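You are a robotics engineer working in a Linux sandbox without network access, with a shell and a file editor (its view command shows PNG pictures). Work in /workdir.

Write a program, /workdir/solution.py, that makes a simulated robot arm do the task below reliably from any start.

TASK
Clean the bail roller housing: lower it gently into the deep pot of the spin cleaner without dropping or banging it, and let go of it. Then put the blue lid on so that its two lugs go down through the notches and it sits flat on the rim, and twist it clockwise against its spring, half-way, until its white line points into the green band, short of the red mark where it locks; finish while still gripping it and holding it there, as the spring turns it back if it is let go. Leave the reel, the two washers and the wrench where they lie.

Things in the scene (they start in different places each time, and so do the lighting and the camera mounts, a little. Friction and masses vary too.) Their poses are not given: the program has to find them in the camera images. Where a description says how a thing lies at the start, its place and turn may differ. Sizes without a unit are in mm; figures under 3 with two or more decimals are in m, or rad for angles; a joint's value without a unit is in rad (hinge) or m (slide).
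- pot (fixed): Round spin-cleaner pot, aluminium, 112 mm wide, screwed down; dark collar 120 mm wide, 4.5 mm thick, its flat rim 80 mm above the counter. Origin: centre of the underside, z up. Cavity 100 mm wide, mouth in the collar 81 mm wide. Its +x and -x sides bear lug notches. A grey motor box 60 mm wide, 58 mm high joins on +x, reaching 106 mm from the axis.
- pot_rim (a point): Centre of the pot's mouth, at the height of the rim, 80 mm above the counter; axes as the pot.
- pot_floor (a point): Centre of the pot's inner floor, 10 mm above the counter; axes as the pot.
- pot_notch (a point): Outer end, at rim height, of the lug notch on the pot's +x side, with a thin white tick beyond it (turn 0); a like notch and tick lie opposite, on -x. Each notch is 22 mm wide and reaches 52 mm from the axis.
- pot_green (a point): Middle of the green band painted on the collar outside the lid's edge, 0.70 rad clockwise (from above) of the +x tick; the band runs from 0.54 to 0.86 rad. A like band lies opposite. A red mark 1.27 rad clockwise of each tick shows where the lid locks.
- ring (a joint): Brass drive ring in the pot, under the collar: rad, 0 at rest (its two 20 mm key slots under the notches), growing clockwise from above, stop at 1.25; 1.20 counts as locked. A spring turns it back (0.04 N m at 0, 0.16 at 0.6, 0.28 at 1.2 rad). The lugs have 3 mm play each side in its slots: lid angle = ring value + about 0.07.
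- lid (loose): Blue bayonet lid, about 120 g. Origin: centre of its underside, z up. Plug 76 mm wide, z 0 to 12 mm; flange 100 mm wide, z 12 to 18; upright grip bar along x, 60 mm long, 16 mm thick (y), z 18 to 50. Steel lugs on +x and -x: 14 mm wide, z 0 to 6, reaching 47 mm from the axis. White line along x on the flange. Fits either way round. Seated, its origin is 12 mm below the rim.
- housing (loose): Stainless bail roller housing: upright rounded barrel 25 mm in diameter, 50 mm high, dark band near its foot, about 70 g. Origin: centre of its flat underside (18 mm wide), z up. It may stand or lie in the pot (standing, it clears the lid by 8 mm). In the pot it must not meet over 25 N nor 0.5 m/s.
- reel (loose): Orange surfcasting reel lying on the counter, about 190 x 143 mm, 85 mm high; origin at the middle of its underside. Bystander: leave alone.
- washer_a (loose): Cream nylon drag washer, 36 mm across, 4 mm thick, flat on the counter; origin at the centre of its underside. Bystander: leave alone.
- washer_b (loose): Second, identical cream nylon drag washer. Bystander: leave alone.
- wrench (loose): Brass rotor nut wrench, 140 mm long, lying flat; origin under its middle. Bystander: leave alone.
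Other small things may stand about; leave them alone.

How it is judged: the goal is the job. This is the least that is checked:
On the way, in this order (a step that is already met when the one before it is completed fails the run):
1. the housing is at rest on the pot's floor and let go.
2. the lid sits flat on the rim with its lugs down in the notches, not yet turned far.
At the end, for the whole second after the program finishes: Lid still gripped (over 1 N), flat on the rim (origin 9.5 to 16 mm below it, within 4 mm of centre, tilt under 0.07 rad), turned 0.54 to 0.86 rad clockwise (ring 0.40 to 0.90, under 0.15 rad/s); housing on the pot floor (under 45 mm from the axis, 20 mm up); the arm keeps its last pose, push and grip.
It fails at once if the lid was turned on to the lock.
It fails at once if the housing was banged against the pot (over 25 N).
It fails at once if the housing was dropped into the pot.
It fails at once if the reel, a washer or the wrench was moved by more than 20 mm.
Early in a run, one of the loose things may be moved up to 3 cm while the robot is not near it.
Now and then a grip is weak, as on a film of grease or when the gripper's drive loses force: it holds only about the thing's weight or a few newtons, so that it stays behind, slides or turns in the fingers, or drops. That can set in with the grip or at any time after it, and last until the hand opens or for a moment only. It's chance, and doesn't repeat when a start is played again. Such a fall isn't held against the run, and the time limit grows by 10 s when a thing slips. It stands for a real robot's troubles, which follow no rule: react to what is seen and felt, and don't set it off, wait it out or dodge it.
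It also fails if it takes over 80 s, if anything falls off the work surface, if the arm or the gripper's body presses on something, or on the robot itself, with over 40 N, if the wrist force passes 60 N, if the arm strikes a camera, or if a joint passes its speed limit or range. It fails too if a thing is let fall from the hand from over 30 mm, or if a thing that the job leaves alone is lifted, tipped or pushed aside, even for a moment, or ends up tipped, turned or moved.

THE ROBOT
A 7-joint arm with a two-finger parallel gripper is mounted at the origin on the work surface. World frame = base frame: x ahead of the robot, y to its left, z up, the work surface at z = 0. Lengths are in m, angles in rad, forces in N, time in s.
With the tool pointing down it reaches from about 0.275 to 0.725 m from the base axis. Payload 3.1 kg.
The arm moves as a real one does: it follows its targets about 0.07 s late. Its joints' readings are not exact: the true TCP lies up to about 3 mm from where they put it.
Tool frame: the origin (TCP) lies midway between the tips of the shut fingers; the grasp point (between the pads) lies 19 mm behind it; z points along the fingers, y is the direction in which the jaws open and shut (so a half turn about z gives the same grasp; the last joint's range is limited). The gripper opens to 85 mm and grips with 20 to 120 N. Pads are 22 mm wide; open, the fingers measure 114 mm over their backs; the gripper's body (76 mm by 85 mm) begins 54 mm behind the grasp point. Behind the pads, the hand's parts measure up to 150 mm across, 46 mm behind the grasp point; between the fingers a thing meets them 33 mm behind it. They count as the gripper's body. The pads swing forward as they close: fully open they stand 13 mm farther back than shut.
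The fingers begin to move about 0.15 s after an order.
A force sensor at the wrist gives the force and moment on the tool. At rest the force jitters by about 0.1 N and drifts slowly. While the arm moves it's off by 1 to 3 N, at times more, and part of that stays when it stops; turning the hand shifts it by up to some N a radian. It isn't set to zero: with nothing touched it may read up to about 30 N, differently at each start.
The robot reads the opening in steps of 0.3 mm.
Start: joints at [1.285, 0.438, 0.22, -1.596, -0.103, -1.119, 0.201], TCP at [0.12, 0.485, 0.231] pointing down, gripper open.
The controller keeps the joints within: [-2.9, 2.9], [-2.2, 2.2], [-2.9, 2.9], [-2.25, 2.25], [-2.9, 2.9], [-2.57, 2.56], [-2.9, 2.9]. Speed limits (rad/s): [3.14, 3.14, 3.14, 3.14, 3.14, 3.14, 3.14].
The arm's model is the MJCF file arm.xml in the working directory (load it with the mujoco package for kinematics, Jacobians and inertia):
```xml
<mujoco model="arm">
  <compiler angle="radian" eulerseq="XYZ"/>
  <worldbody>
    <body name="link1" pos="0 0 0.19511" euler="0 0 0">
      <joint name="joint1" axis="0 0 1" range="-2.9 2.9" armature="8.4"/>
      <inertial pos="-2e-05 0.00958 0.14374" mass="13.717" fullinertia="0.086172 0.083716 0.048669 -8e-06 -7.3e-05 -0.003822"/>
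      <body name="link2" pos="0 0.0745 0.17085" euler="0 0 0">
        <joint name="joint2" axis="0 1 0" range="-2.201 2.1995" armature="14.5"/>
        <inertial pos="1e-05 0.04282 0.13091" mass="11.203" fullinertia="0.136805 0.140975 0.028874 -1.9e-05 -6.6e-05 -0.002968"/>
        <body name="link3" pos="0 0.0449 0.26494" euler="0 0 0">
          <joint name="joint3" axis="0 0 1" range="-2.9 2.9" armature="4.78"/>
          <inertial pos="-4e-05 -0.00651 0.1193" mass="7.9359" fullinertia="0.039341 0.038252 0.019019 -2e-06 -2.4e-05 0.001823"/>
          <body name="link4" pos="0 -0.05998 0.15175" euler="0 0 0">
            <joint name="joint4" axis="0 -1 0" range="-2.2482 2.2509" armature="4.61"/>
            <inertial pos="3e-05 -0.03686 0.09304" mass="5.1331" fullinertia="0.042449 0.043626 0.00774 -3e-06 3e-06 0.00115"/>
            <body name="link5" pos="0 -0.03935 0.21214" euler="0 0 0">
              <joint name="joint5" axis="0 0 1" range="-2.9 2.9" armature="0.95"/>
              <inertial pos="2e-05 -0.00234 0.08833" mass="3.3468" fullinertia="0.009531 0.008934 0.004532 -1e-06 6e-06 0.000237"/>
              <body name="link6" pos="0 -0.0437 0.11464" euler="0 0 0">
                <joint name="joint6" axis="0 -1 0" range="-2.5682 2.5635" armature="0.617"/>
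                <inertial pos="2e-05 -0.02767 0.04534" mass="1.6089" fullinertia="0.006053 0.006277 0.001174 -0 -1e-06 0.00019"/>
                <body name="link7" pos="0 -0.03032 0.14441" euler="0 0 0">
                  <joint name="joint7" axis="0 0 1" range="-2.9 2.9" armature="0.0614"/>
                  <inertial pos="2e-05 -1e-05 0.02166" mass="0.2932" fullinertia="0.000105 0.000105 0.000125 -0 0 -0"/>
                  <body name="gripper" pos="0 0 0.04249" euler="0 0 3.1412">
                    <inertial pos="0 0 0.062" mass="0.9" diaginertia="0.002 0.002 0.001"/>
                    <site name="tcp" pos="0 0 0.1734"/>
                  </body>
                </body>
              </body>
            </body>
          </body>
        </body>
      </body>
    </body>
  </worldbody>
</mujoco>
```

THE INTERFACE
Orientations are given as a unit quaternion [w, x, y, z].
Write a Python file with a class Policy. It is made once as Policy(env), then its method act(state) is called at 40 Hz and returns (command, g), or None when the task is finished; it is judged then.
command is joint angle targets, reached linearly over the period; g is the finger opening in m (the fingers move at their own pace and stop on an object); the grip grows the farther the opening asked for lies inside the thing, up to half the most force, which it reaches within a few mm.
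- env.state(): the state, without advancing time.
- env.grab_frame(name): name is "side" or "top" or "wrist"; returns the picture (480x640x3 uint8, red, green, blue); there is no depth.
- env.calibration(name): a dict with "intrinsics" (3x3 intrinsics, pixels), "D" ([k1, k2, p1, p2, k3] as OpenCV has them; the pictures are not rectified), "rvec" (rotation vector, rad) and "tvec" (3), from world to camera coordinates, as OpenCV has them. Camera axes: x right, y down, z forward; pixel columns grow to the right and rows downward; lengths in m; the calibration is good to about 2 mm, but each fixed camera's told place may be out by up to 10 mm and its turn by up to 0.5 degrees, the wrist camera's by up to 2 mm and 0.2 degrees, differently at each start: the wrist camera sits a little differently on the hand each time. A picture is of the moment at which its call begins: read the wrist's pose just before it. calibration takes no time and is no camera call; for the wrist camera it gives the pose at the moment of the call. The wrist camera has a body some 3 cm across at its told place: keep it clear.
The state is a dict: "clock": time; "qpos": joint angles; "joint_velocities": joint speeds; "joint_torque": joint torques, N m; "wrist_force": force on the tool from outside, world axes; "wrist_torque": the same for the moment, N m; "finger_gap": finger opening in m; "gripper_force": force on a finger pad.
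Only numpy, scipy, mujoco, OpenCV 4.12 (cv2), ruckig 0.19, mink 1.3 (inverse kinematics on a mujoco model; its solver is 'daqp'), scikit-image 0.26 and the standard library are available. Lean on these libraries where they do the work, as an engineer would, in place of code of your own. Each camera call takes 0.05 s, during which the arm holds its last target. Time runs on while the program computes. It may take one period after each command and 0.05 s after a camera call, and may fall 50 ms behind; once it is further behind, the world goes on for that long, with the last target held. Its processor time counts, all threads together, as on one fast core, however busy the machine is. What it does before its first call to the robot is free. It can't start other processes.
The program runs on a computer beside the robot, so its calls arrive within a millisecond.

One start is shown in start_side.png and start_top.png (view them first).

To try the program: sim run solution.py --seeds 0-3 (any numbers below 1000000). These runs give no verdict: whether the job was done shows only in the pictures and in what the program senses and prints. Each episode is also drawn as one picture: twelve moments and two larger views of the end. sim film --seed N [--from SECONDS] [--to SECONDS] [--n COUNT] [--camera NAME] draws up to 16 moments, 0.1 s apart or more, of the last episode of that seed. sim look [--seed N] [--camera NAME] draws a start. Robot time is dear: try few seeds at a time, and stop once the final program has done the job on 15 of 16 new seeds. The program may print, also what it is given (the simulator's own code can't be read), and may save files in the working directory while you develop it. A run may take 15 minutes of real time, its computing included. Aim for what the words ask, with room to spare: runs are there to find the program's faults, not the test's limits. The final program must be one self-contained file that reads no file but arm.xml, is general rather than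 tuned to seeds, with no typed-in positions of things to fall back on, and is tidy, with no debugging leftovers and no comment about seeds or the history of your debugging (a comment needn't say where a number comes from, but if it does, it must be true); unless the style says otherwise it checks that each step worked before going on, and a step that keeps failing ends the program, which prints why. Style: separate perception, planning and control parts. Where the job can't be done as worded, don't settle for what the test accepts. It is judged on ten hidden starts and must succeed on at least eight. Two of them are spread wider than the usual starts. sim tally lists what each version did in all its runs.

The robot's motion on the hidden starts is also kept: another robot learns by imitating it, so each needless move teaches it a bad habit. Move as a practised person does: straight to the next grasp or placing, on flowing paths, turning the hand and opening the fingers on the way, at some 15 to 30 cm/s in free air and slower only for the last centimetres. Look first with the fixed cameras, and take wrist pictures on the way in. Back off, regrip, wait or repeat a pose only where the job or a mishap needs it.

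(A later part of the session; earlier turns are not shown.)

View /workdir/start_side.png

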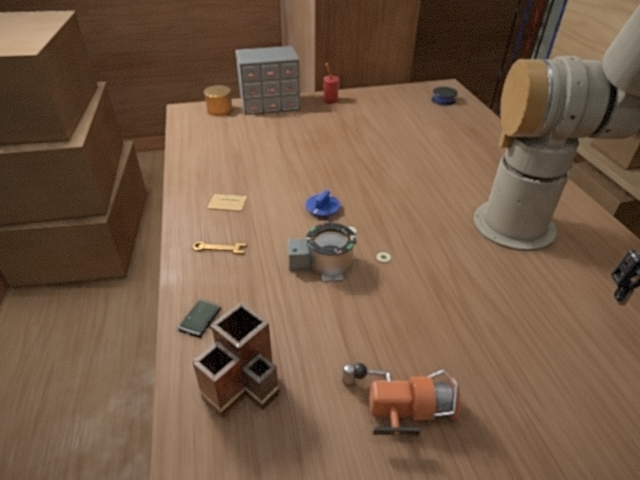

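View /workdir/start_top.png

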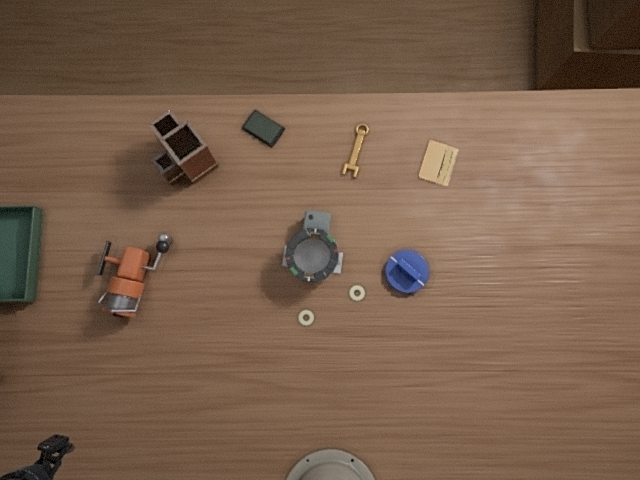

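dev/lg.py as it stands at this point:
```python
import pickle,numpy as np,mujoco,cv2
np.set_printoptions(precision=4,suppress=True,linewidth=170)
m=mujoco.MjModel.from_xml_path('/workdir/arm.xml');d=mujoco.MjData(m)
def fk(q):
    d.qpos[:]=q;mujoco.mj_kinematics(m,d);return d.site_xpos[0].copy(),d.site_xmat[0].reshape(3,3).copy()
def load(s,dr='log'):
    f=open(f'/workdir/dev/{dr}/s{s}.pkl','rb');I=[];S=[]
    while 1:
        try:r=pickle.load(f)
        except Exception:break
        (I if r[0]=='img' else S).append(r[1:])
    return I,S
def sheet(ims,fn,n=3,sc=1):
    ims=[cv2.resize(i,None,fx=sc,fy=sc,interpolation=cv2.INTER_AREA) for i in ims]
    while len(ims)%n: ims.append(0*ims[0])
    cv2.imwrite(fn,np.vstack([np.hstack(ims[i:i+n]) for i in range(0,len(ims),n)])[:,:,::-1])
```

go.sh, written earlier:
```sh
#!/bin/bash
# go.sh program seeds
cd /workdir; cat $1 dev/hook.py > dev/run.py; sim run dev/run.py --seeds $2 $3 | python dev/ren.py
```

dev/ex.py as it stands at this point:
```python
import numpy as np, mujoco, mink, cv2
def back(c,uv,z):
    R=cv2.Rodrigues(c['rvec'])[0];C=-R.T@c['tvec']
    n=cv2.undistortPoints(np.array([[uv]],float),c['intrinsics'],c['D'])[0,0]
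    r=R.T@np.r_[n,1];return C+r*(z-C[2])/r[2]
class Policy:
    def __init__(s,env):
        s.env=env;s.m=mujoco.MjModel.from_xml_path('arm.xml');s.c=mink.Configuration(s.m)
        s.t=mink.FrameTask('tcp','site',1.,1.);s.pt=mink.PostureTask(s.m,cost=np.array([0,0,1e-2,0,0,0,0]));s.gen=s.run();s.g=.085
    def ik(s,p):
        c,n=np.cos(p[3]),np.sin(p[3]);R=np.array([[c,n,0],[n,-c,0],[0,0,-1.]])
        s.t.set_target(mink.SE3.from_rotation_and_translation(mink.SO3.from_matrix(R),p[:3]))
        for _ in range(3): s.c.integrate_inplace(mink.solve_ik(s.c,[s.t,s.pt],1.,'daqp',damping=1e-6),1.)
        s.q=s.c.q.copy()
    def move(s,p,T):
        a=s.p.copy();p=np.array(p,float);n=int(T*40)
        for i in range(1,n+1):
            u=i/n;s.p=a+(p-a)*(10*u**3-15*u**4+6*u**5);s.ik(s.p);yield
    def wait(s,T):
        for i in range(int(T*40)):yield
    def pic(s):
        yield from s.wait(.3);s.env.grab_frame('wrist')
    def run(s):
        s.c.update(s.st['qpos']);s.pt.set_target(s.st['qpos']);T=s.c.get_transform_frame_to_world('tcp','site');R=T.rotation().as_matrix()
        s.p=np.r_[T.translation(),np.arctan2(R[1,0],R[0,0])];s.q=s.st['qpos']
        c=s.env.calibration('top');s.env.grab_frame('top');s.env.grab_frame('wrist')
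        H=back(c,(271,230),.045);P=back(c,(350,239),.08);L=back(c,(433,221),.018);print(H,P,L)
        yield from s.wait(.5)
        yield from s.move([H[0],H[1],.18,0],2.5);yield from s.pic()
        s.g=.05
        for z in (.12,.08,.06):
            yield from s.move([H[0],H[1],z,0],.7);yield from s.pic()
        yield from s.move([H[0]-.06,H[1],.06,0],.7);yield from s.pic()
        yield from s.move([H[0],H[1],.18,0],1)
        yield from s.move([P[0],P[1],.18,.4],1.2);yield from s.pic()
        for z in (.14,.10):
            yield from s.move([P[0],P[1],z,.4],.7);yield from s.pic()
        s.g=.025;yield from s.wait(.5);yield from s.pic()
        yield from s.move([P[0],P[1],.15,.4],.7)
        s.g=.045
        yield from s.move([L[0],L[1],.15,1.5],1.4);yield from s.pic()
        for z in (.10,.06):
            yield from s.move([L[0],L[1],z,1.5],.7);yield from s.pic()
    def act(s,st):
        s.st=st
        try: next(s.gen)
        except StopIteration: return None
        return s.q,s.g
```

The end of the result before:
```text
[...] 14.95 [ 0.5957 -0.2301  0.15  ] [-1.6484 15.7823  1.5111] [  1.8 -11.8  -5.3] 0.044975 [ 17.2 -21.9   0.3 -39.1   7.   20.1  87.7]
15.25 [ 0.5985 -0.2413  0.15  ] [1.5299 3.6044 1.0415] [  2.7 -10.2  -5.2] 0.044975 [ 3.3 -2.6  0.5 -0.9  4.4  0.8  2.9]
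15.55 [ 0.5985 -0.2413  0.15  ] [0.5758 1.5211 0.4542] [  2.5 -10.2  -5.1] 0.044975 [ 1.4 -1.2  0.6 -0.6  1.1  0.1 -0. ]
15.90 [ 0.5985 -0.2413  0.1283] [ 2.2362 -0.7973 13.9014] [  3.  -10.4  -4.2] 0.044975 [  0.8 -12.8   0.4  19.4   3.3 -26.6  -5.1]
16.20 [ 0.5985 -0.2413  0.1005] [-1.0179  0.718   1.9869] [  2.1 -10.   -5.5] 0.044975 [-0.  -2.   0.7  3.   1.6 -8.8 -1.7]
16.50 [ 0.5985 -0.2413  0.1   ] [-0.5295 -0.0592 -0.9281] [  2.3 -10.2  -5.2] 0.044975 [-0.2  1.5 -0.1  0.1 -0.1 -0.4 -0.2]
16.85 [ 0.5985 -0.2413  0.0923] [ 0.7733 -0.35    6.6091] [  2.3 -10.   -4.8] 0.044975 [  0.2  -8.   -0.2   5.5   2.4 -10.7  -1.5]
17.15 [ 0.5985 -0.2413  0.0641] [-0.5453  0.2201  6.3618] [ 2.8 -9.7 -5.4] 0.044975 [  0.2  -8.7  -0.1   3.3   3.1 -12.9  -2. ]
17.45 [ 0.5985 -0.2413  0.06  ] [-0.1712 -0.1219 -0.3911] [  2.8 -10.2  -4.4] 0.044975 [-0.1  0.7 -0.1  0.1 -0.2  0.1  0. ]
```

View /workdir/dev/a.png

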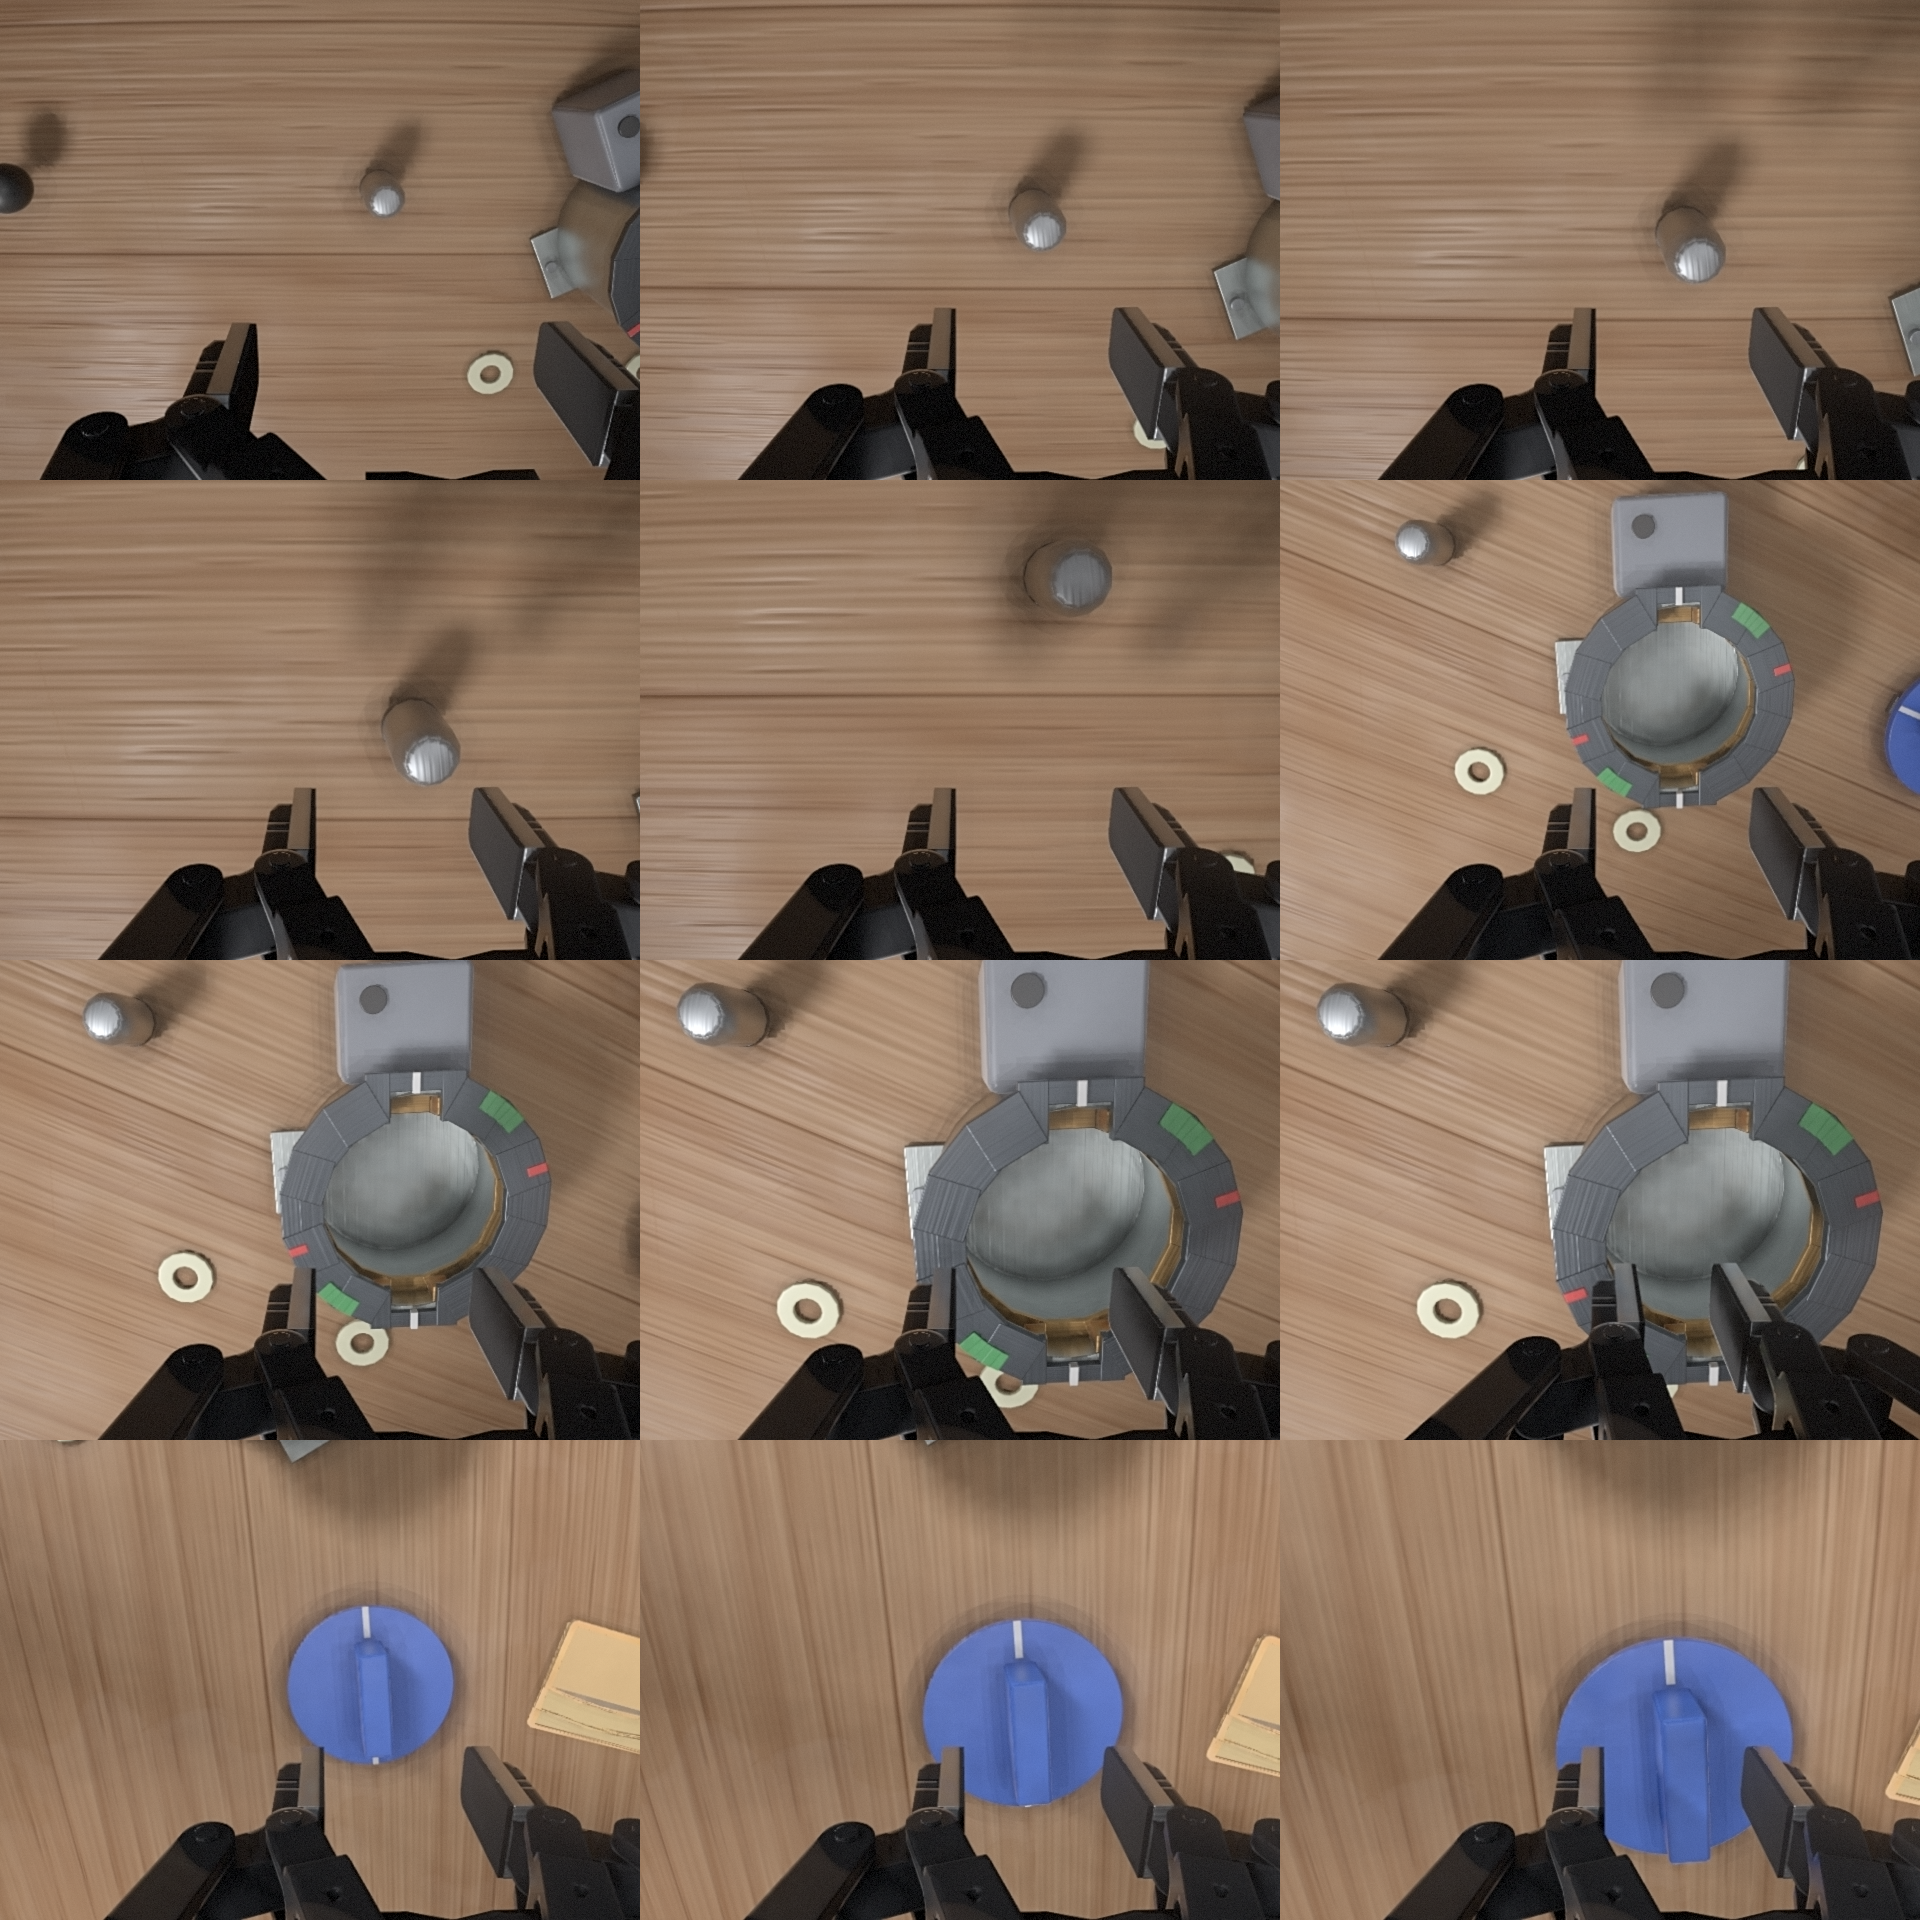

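```bash
cd /workdir/dev; cat > r.py <<'E'
from lg import *
I,S=load(1)
def proj(c,P):
    return cv2.projectPoints(P.reshape(-1,1,3),c['rvec'],c['tvec'],c['intrinsics'],c['D'])[0].reshape(P.shape[:-1]+(2,))
def warp(i,ctr,z,yaw,h=.08,res=.00025):
    a=np.arange(h,-h,-res);X,Y=np.meshgrid(a,a,indexing='ij');c,s=np.cos(yaw),np.sin(yaw)
    P=np.stack([ctr[0]+c*X-s*Y,ctr[1]+s*X+c*Y,0*X+z],-1)
    return cv2.remap(i[1],proj(i[2],P).astype(np.float32),None,cv2.INTER_CUBIC)
o=[warp(I[k],(.5477,-.0381),.08,.4) for k in (7,8,9)]+[warp(I[k],(.5985,-.2413),.018,1.5) for k in (11,12,13)]
sheet(o,'a.png')
for k,ctr,z,yaw in [(7,(.5477,-.0381),.08,.4),(8,(.5477,-.0381),.08,.4),(9,(.5477,-.0381),.08,.4)]:
    w=warp(I[k],ctr,z,yaw).astype(float)+4
    for nm,mk in (('g',w[...,1]>1.2*np.maximum(w[...,0],w[...,2])),('r',(w[...,0]>1.8*w[...,1])&(w[...,0]>120)),('w',(w.min(-1)>175)&(w.max(-1)-w.min(-1)<20))):
        n,l,st,ce=cv2.connectedComponentsWithStats(mk.astype(np.uint8))
        print(k,nm,[(np.round(80-ce[j][::-1]*.25,2),st[j,4]/16) for j in range(1,n) if st[j,4]>150])
E
python r.py
```

View /workdir/dev/a.png

```text
7 g [(array([ 48.48, -51.31]), np.float64(153.0625)), (array([-39.59,  16.19]), np.float64(161.3125))]
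7 r [(array([ 23.28, -69.85]), np.float64(10.625)), (array([-14.84,  34.95]), np.float64(11.9375))]
7 w [(array([ 59.86, -14.63]), np.float64(26.25)), (array([ 35.13, -36.52]), np.float64(103.5)), (array([24.42, 42.49]), np.float64(204.1875)), (array([-51.32, -20.07]), np.float64(26.3125))]
8 g [(array([ 48.39, -51.31]), np.float64(157.8125)), (array([-39.67,  16.15]), np.float64(166.9375))]
8 r [(array([ 23.22, -70.03]), np.float64(17.6875)), (array([-14.87,  34.92]), np.float64(16.3125))]
8 w [(array([ 59.86, -14.75]), np.float64(26.5625)), (array([ 36.29, -34.04]), np.float64(68.1875)), (array([28.16, 41.44]), np.float64(186.875)), (array([-51.51, -20.13]), np.float64(27.8125)), (array([-55.17,   0.13]), np.float64(9.8125))]
9 g [(array([ 48.35, -51.46]), np.float64(165.25)), (array([-39.78,  16.06]), np.float64(171.9375))]
9 r [(array([ 23.32, -70.31]), np.float64(21.0625))]
9 w [(array([70.89, 17.37]), np.float64(12.25)), (array([ 59.96, -14.91]), np.float64(24.0)), (array([31.87, 40.13]), np.float64(177.375)), (array([-51.69, -20.29]), np.float64(26.625))]
```

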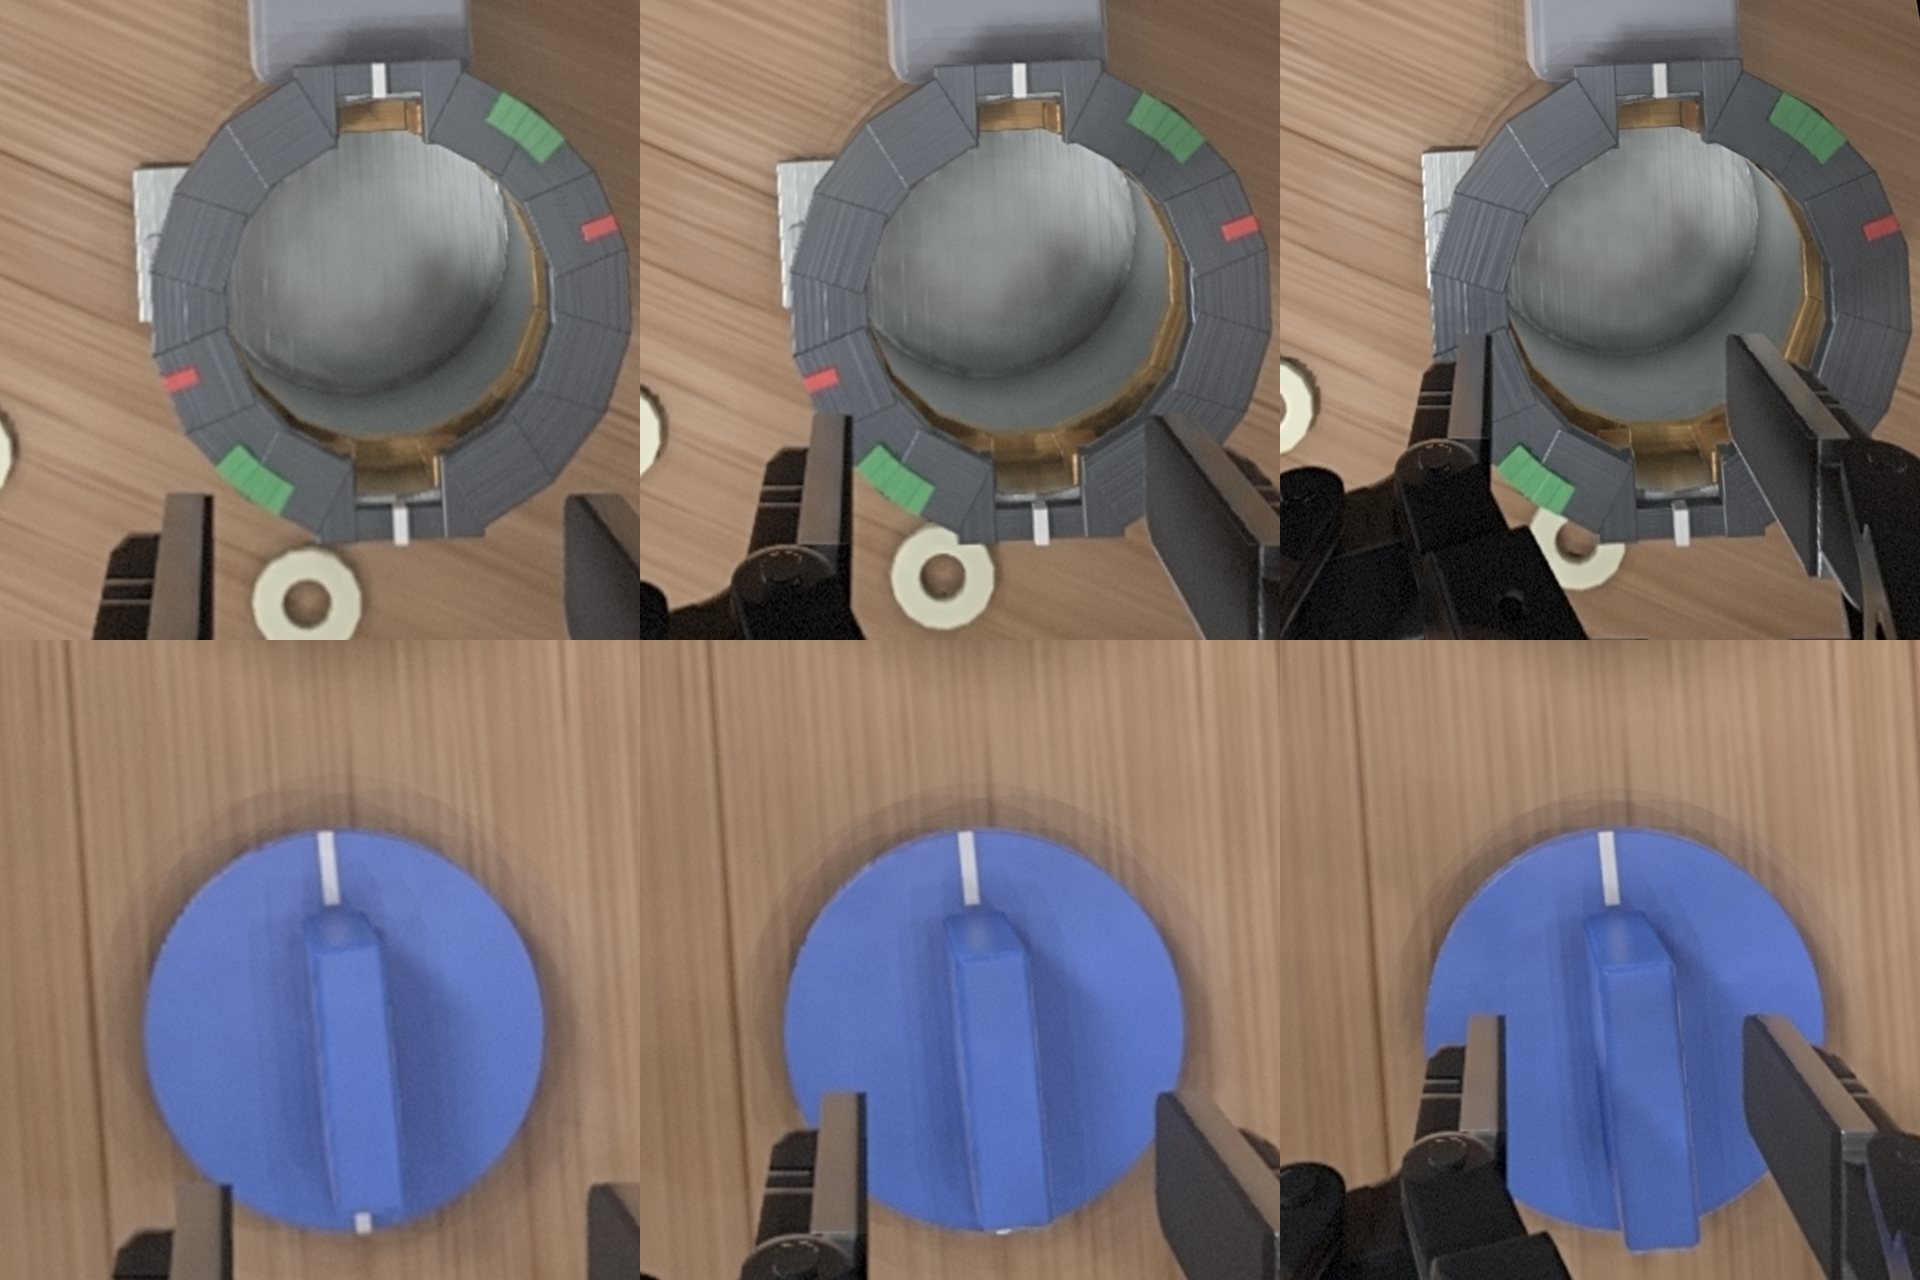

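```bash
cd /workdir; python - <<'E'
s=open('dev/ex.py').read()
a=s.index("        yield from s.wait(.5)\n        yield from s.move([H");b=s.index("    def act")
s=s[:a]+'''        P=np.array([.5477,-.0381])+np.array([[np.cos(.4),-np.sin(.4)],[np.sin(.4),np.cos(.4)]])@[.0043,-.0175]
        s.g=.026
        yield from s.move([P[0],P[1],.18,.449],3);yield from s.pic()
        for yaw,g in ((.449,.026),(.449,.034),(.449+np.pi/2,.034)):
            s.g=g
            yield from s.move([P[0],P[1],s.p[2],yaw],1.2 if abs(yaw-s.p[3])>.1 else .1)
            yield from s.move([P[0],P[1],.06,yaw],1.2);yield from s.pic()
            f0=s.st['wrist_force']
            while s.p[2]>.02 and np.linalg.norm(s.st['wrist_force']-f0)<6:
                s.p[2]-=.00025;s.ik(s.p);yield
            print(yaw,g,s.st['clock'],s.p,s.st['wrist_force']-f0)
            yield from s.pic();print(s.st['wrist_force']-f0)
            yield from s.move([P[0],P[1],.07,yaw],.6)
'''+s[b:]
open('dev/ex2.py','w').write(s)
E
dev/go.sh dev/ex2.py 1; cd dev; python -c "
from lg import *
I,S=load(1)
sheet([i[1] for i in I[2:]],'a.png',4,.7)
for st,r in S:
    if r and fk(r[0])[0][2]<.047: print('%.2f'%st['clock'],fk(r[0])[0][2].round(4),((fk(st['qpos'])[0]-fk(r[0])[0])*1e3).round(1),st['wrist_force'].round(1),round(st['finger_gap'],4),round(st['gripper_force'],1))
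" | awk 'NR%2==0'
```

View /workdir/dev/a.png

```text
seed 1: ran (21.22 s)
  peaks (forces smoothed over 0.04 s; joint_speed as a share of its limit): {'wrist_N': 13.45, 'joint_speed': 0.77}
  printed:
    [0.57936473 0.14429    0.045     ] [ 0.54767908 -0.03811481  0.08      ] [ 0.59849743 -0.24128376  0.018     ]
    0.449 0.026 7.65 [ 0.55847538 -0.05254407  0.0345      0.449     ] [-0.87949491  0.42415282  8.15530867]
    [-2.09950261  1.05179713 12.51936788]
    0.449 0.034 12.65 [ 0.55847538 -0.05254407  0.036       0.449     ] [-1.27590638  0.76076599  7.27911274]
    [-2.87023701  1.44048391 13.32241238]
    2.0197963267948964 0.034 18.975 [ 0.55847538 -0.05254407  0.03375     2.01979633] [-1.33808061  0.24994119  5.95477569]
    [-1.75217988  0.43992563 11.32453966]
seed 1 drawn, picture: /workdir/pics/film_28_1.png
1 run
6.42 0.0465 [-0.   0.   0.9] [ -2.4 -11.3  -4.7] 0.026 0.0
6.47 0.046 [0.  0.  0.9] [ -2.3 -11.5  -4.9] 0.026 0.0
6.53 0.0455 [0.  0.  0.9] [ -2.2 -11.7  -4.9] 0.026 0.0
6.58 0.045 [0.  0.  0.9] [ -2.5 -11.4  -4.8] 0.026 0.0
6.62 0.0445 [0.  0.1 0.9] [ -2.2 -11.4  -4.8] 0.026 0.0
6.67 0.044 [0.  0.1 0.9] [ -2.3 -11.6  -4.8] 0.026 0.0
6.72 0.0435 [0.  0.1 0.9] [ -2.4 -11.7  -4.6] 0.026 0.0
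6.78 0.043 [0.  0.1 0.9] [ -2.4 -11.5  -4.8] 0.026 0.0
6.83 0.0425 [0.  0.1 0.9] [ -2.4 -11.4  -4.8] 0.026 0.0
6.88 0.042 [0.  0.1 0.9] [ -2.2 -11.4  -4.8] 0.026 0.0
6.92 0.0415 [0.  0.1 0.9] [ -2.4 -11.4  -4.9] 0.026 0.0
6.97 0.041 [0.  0.1 0.9] [ -2.4 -11.4  -4.7] 0.026 0.0
7.03 0.0405 [0.  0.1 0.9] [ -2.3 -11.5  -4.7] 0.026 0.0
7.08 0.04 [0.  0.1 0.9] [ -2.2 -11.6  -4.6] 0.026 0.0
7.12 0.0395 [0.  0.1 0.9] [ -2.4 -11.3  -4.7] 0.026 0.0
7.17 0.039 [-0.  -0.2  0.9] [ -2.5 -11.5  -4.9] 0.026 0.0
7.22 0.0385 [-0.  -0.3  0.9] [ -2.4 -11.9  -4.9] 0.026 0.0
7.28 0.038 [-0.  -0.3  0.9] [ -2.3 -11.8  -4.9] 0.026 0.0
7.33 0.0375 [-0.  -0.2  0.9] [ -2.5 -11.7  -4.8] 0.026 0.0
7.38 0.037 [-0.  -0.3  0.9] [ -2.5 -11.6  -4.7] 0.026 0.0
7.42 0.0365 [-0.  -0.3  0.9] [ -2.6 -11.7  -4.8] 0.026 0.0
7.47 0.036 [-0.  -0.2  0.9] [ -2.5 -11.6  -4.6] 0.026 0.0
7.53 0.0355 [-0.  -0.2  0.9] [ -2.7 -11.6  -4.9] 0.026 0.0
7.58 0.035 [-0.  -0.3  0.9] [ -2.5 -11.6  -4.7] 0.026 0.0
7.62 0.0345 [-0.  -0.2  0.9] [ -2.7 -11.3  -2.9] 0.026 0.8
7.67 0.0345 [ 0.1 -0.3  0.8] [ -3.5 -11.3   2.7] 0.026 1.2
7.72 0.0345 [ 0.2 -0.3  0.7] [ -4.6 -10.3   8.8] 0.026 1.2
7.78 0.0345 [ 0.2 -0.3  0.7] [ -4.3 -10.6   7.3] 0.026 1.1
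7.83 0.0345 [ 0.2 -0.4  0.7] [ -4.4 -10.2   7.7] 0.026 1.1
7.88 0.0345 [ 0.2 -0.4  0.7] [ -4.4 -10.5   7.8] 0.026 1.1
7.92 0.0345 [ 0.2 -0.4  0.7] [ -4.5 -10.5   7.6] 0.026 1.1
8.03 0.0347 [ 0.2 -0.4  0.5] [ -4.5 -10.5   7.7] 0.026 1.1
8.07 0.0358 [ 0.2 -0.4 -0.5] [ -4.4 -10.5   7.7] 0.026 1.1
8.12 0.0382 [ 0.2 -0.4 -3. ] [ -4.3 -10.5   7.7] 0.026 1.1
8.18 0.042 [ 0.2 -0.4 -6.7] [ -4.5 -10.4   7.8] 0.026 1.1
8.22 0.0468 [ -0.   -0.4 -11.4] [ -0.8 -11.5  -3.5] 0.026 0.9
11.57 0.0465 [0.  0.2 0.9] [ -2.2 -11.7  -4.8] 0.0339 0.0
11.62 0.046 [0.  0.2 0.9] [ -2.3 -11.7  -4.9] 0.0339 0.0
11.68 0.0455 [0.  0.2 0.9] [ -2.3 -11.8  -4.9] 0.0339 0.0
11.72 0.045 [0.  0.2 0.9] [ -2.4 -11.8  -4.9] 0.0339 0.0
11.78 0.0445 [0.  0.2 0.9] [ -2.3 -11.5  -5. ] 0.0339 0.0
11.82 0.044 [0.  0.2 0.9] [ -2.3 -11.7  -4.9] 0.0339 0.0
11.88 0.0435 [0.  0.3 0.9] [ -2.4 -11.7  -4.8] 0.0339 0.0
11.93 0.043 [0.  0.3 0.9] [ -2.3 -11.7  -4.7] 0.0339 0.0
11.97 0.0425 [0.  0.3 0.9] [ -2.3 -11.9  -4.8] 0.0339 0.0
12.03 0.042 [0.  0.3 0.9] [ -2.1 -11.8  -4.9] 0.0339 0.0
12.07 0.0415 [0.  0.3 0.9] [ -2.2 -11.7  -5. ] 0.0339 0.0
12.12 0.041 [0.  0.3 0.9] [ -2.1 -11.7  -4.9] 0.0339 0.0
12.18 0.0405 [0.  0.3 0.9] [ -2.4 -11.7  -4.9] 0.0339 0.0
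12.22 0.04 [0.  0.3 0.9] [ -2.4 -11.6  -4.6] 0.0339 0.0
12.28 0.0395 [0.  0.3 0.9] [ -2.3 -11.6  -4.9] 0.0339 0.0
12.32 0.039 [0.  0.3 0.9] [ -2.2 -11.7  -4.8] 0.0339 0.0
12.38 0.0385 [0.  0.3 0.9] [ -2.4 -11.8  -4.9] 0.0339 0.0
12.43 0.038 [0.  0.3 0.9] [ -2.4 -11.7  -4.5] 0.0339 0.0
12.47 0.0375 [0.  0.4 0.9] [ -2.5 -11.6  -4.6] 0.0339 0.0
12.53 0.037 [0.  0.4 0.9] [ -2.5 -11.6  -4.4] 0.0339 0.0
12.57 0.0365 [0.  0.4 0.9] [ -2.5 -11.4  -3.4] 0.0339 0.4
12.62 0.036 [0.1 0.3 1. ] [ -3.  -11.1  -0.2] 0.0339 1.7
12.68 0.036 [0.2 0.3 0.9] [ -4.2 -10.6   5.4] 0.0339 3.8
12.72 0.036 [0.2 0.3 0.8] [ -5.1 -10.4   9.2] 0.0339 5.4
12.78 0.036 [0.2 0.2 0.8] [ -5.  -10.4   8. ] 0.0339 4.9
12.82 0.036 [0.2 0.2 0.8] [ -5.2 -10.2   8.9] 0.0339 5.3
12.88 0.036 [0.2 0.2 0.8] [ -5.  -10.2   8.4] 0.0339 5.0
12.93 0.036 [0.2 0.2 0.8] [ -5.  -10.4   8.7] 0.0339 5.1
13.03 0.0362 [0.2 0.2 0.6] [ -5.1 -10.3   8.5] 0.0339 5.0
13.07 0.0372 [ 0.2  0.2 -0.4] [ -5.1 -10.2   8.7] 0.0339 5.1
13.12 0.0395 [ 0.2  0.2 -2.8] [ -5.  -10.3   8.6] 0.0339 5.1
13.18 0.0431 [ 0.2  0.3 -6.4] [ -5.1 -10.3   8.5] 0.0339 5.1
17.65 0.0468 [0.1 0.5 0.8] [ 3.7 -7.9 -4.9] 0.0339 0.0
17.70 0.0463 [0.1 0.5 0.8] [ 3.9 -7.5 -5. ] 0.0339 0.0
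17.75 0.0458 [0.1 0.5 0.8] [ 3.8 -7.7 -4.7] 0.0339 0.0
17.80 0.0453 [0.1 0.5 0.8] [ 3.7 -7.7 -4.8] 0.0339 0.0
17.85 0.0448 [0.1 0.5 0.8] [ 4.  -7.6 -4.7] 0.0339 0.0
17.90 0.0443 [0.1 0.5 0.8] [ 3.9 -7.6 -4.8] 0.0339 0.0
17.95 0.0438 [0.1 0.5 0.8] [ 3.8 -7.7 -4.8] 0.0339 0.0
18.00 0.0433 [0.1 0.5 0.8] [ 3.7 -7.7 -4.7] 0.0339 0.0
18.05 0.0428 [0.1 0.6 0.8] [ 3.8 -7.7 -4.8] 0.0339 0.0
18.10 0.0423 [0.1 0.5 0.8] [ 4.  -7.8 -4.8] 0.0339 0.0
18.15 0.0418 [0.1 0.6 0.8] [ 3.9 -7.9 -4.9] 0.0339 0.0
18.20 0.0413 [0.1 0.6 0.8] [ 4.  -7.9 -4.6] 0.0339 0.0
18.25 0.0408 [0.1 0.5 0.8] [ 4.  -7.9 -4.6] 0.0339 0.0
18.30 0.0403 [0.1 0.2 0.8] [ 3.9 -7.9 -4.9] 0.0339 0.0
18.35 0.0398 [0.  0.  0.8] [ 3.9 -8.  -4.7] 0.0339 0.0
18.40 0.0393 [0.  0.1 0.8] [ 4.  -8.  -4.8] 0.0339 0.0
18.45 0.0388 [0.1 0.1 0.8] [ 3.5 -7.8 -4.7] 0.0339 0.0
18.50 0.0383 [0.  0.1 0.8] [ 3.6 -7.9 -4.6] 0.0339 0.0
18.55 0.0378 [0.1 0.1 0.8] [ 3.6 -7.9 -4.7] 0.0339 0.0
18.60 0.0373 [0.  0.1 0.8] [ 3.6 -7.8 -4.9] 0.0339 0.0
18.65 0.0368 [0.1 0.1 0.8] [ 3.8 -7.8 -4.9] 0.0339 0.0
18.70 0.0363 [0.1 0.1 0.8] [ 3.9 -7.9 -4.8] 0.0339 0.0
18.75 0.0358 [0.1 0.1 0.8] [ 3.9 -8.1 -4.7] 0.0339 0.0
18.80 0.0353 [0.1 0.1 0.8] [ 3.9 -7.9 -4.9] 0.0339 0.0
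18.85 0.0348 [0.1 0.1 0.8] [ 4.1 -7.8 -4.7] 0.0339 0.0
18.90 0.0343 [0.1 0.2 0.8] [ 3.9 -8.1 -4.7] 0.0339 0.0
18.95 0.0338 [0.1 0.2 0.8] [ 3.7 -7.8 -1.7] 0.0339 0.0
19.00 0.0338 [0.3 0.  0.8] [ 2.7 -7.5  1.7] 0.0339 0.0
19.05 0.0338 [ 0.6 -0.   0.7] [ 2.3 -7.3  5.6] 0.0339 0.0
19.10 0.0338 [ 0.6 -0.   0.7] [ 2.  -7.1  5.9] 0.0339 0.0
19.15 0.0338 [ 0.6 -0.   0.7] [ 1.8 -7.5  6.5] 0.0339 0.0
19.20 0.0338 [ 0.6 -0.   0.7] [ 1.8 -7.3  6.6] 0.0339 0.0
19.25 0.0338 [ 0.6 -0.   0.7] [ 1.8 -7.5  6.6] 0.0339 0.0
19.35 0.0339 [ 0.6 -0.   0.5] [ 1.8 -7.3  6.4] 0.0339 0.0
19.40 0.035 [ 0.6 -0.  -0.6] [ 1.9 -7.3  6.4] 0.0339 0.0
19.45 0.0375 [ 0.6 -0.  -3. ] [ 1.8 -7.5  6.5] 0.0339 0.0
19.50 0.0414 [ 0.6 -0.  -6.9] [ 1.7 -7.3  6.5] 0.0339 0.0
19.55 0.0463 [  0.3  -0.  -11.7] [ 5.9 -7.9 -4.8] 0.0339 0.0
```

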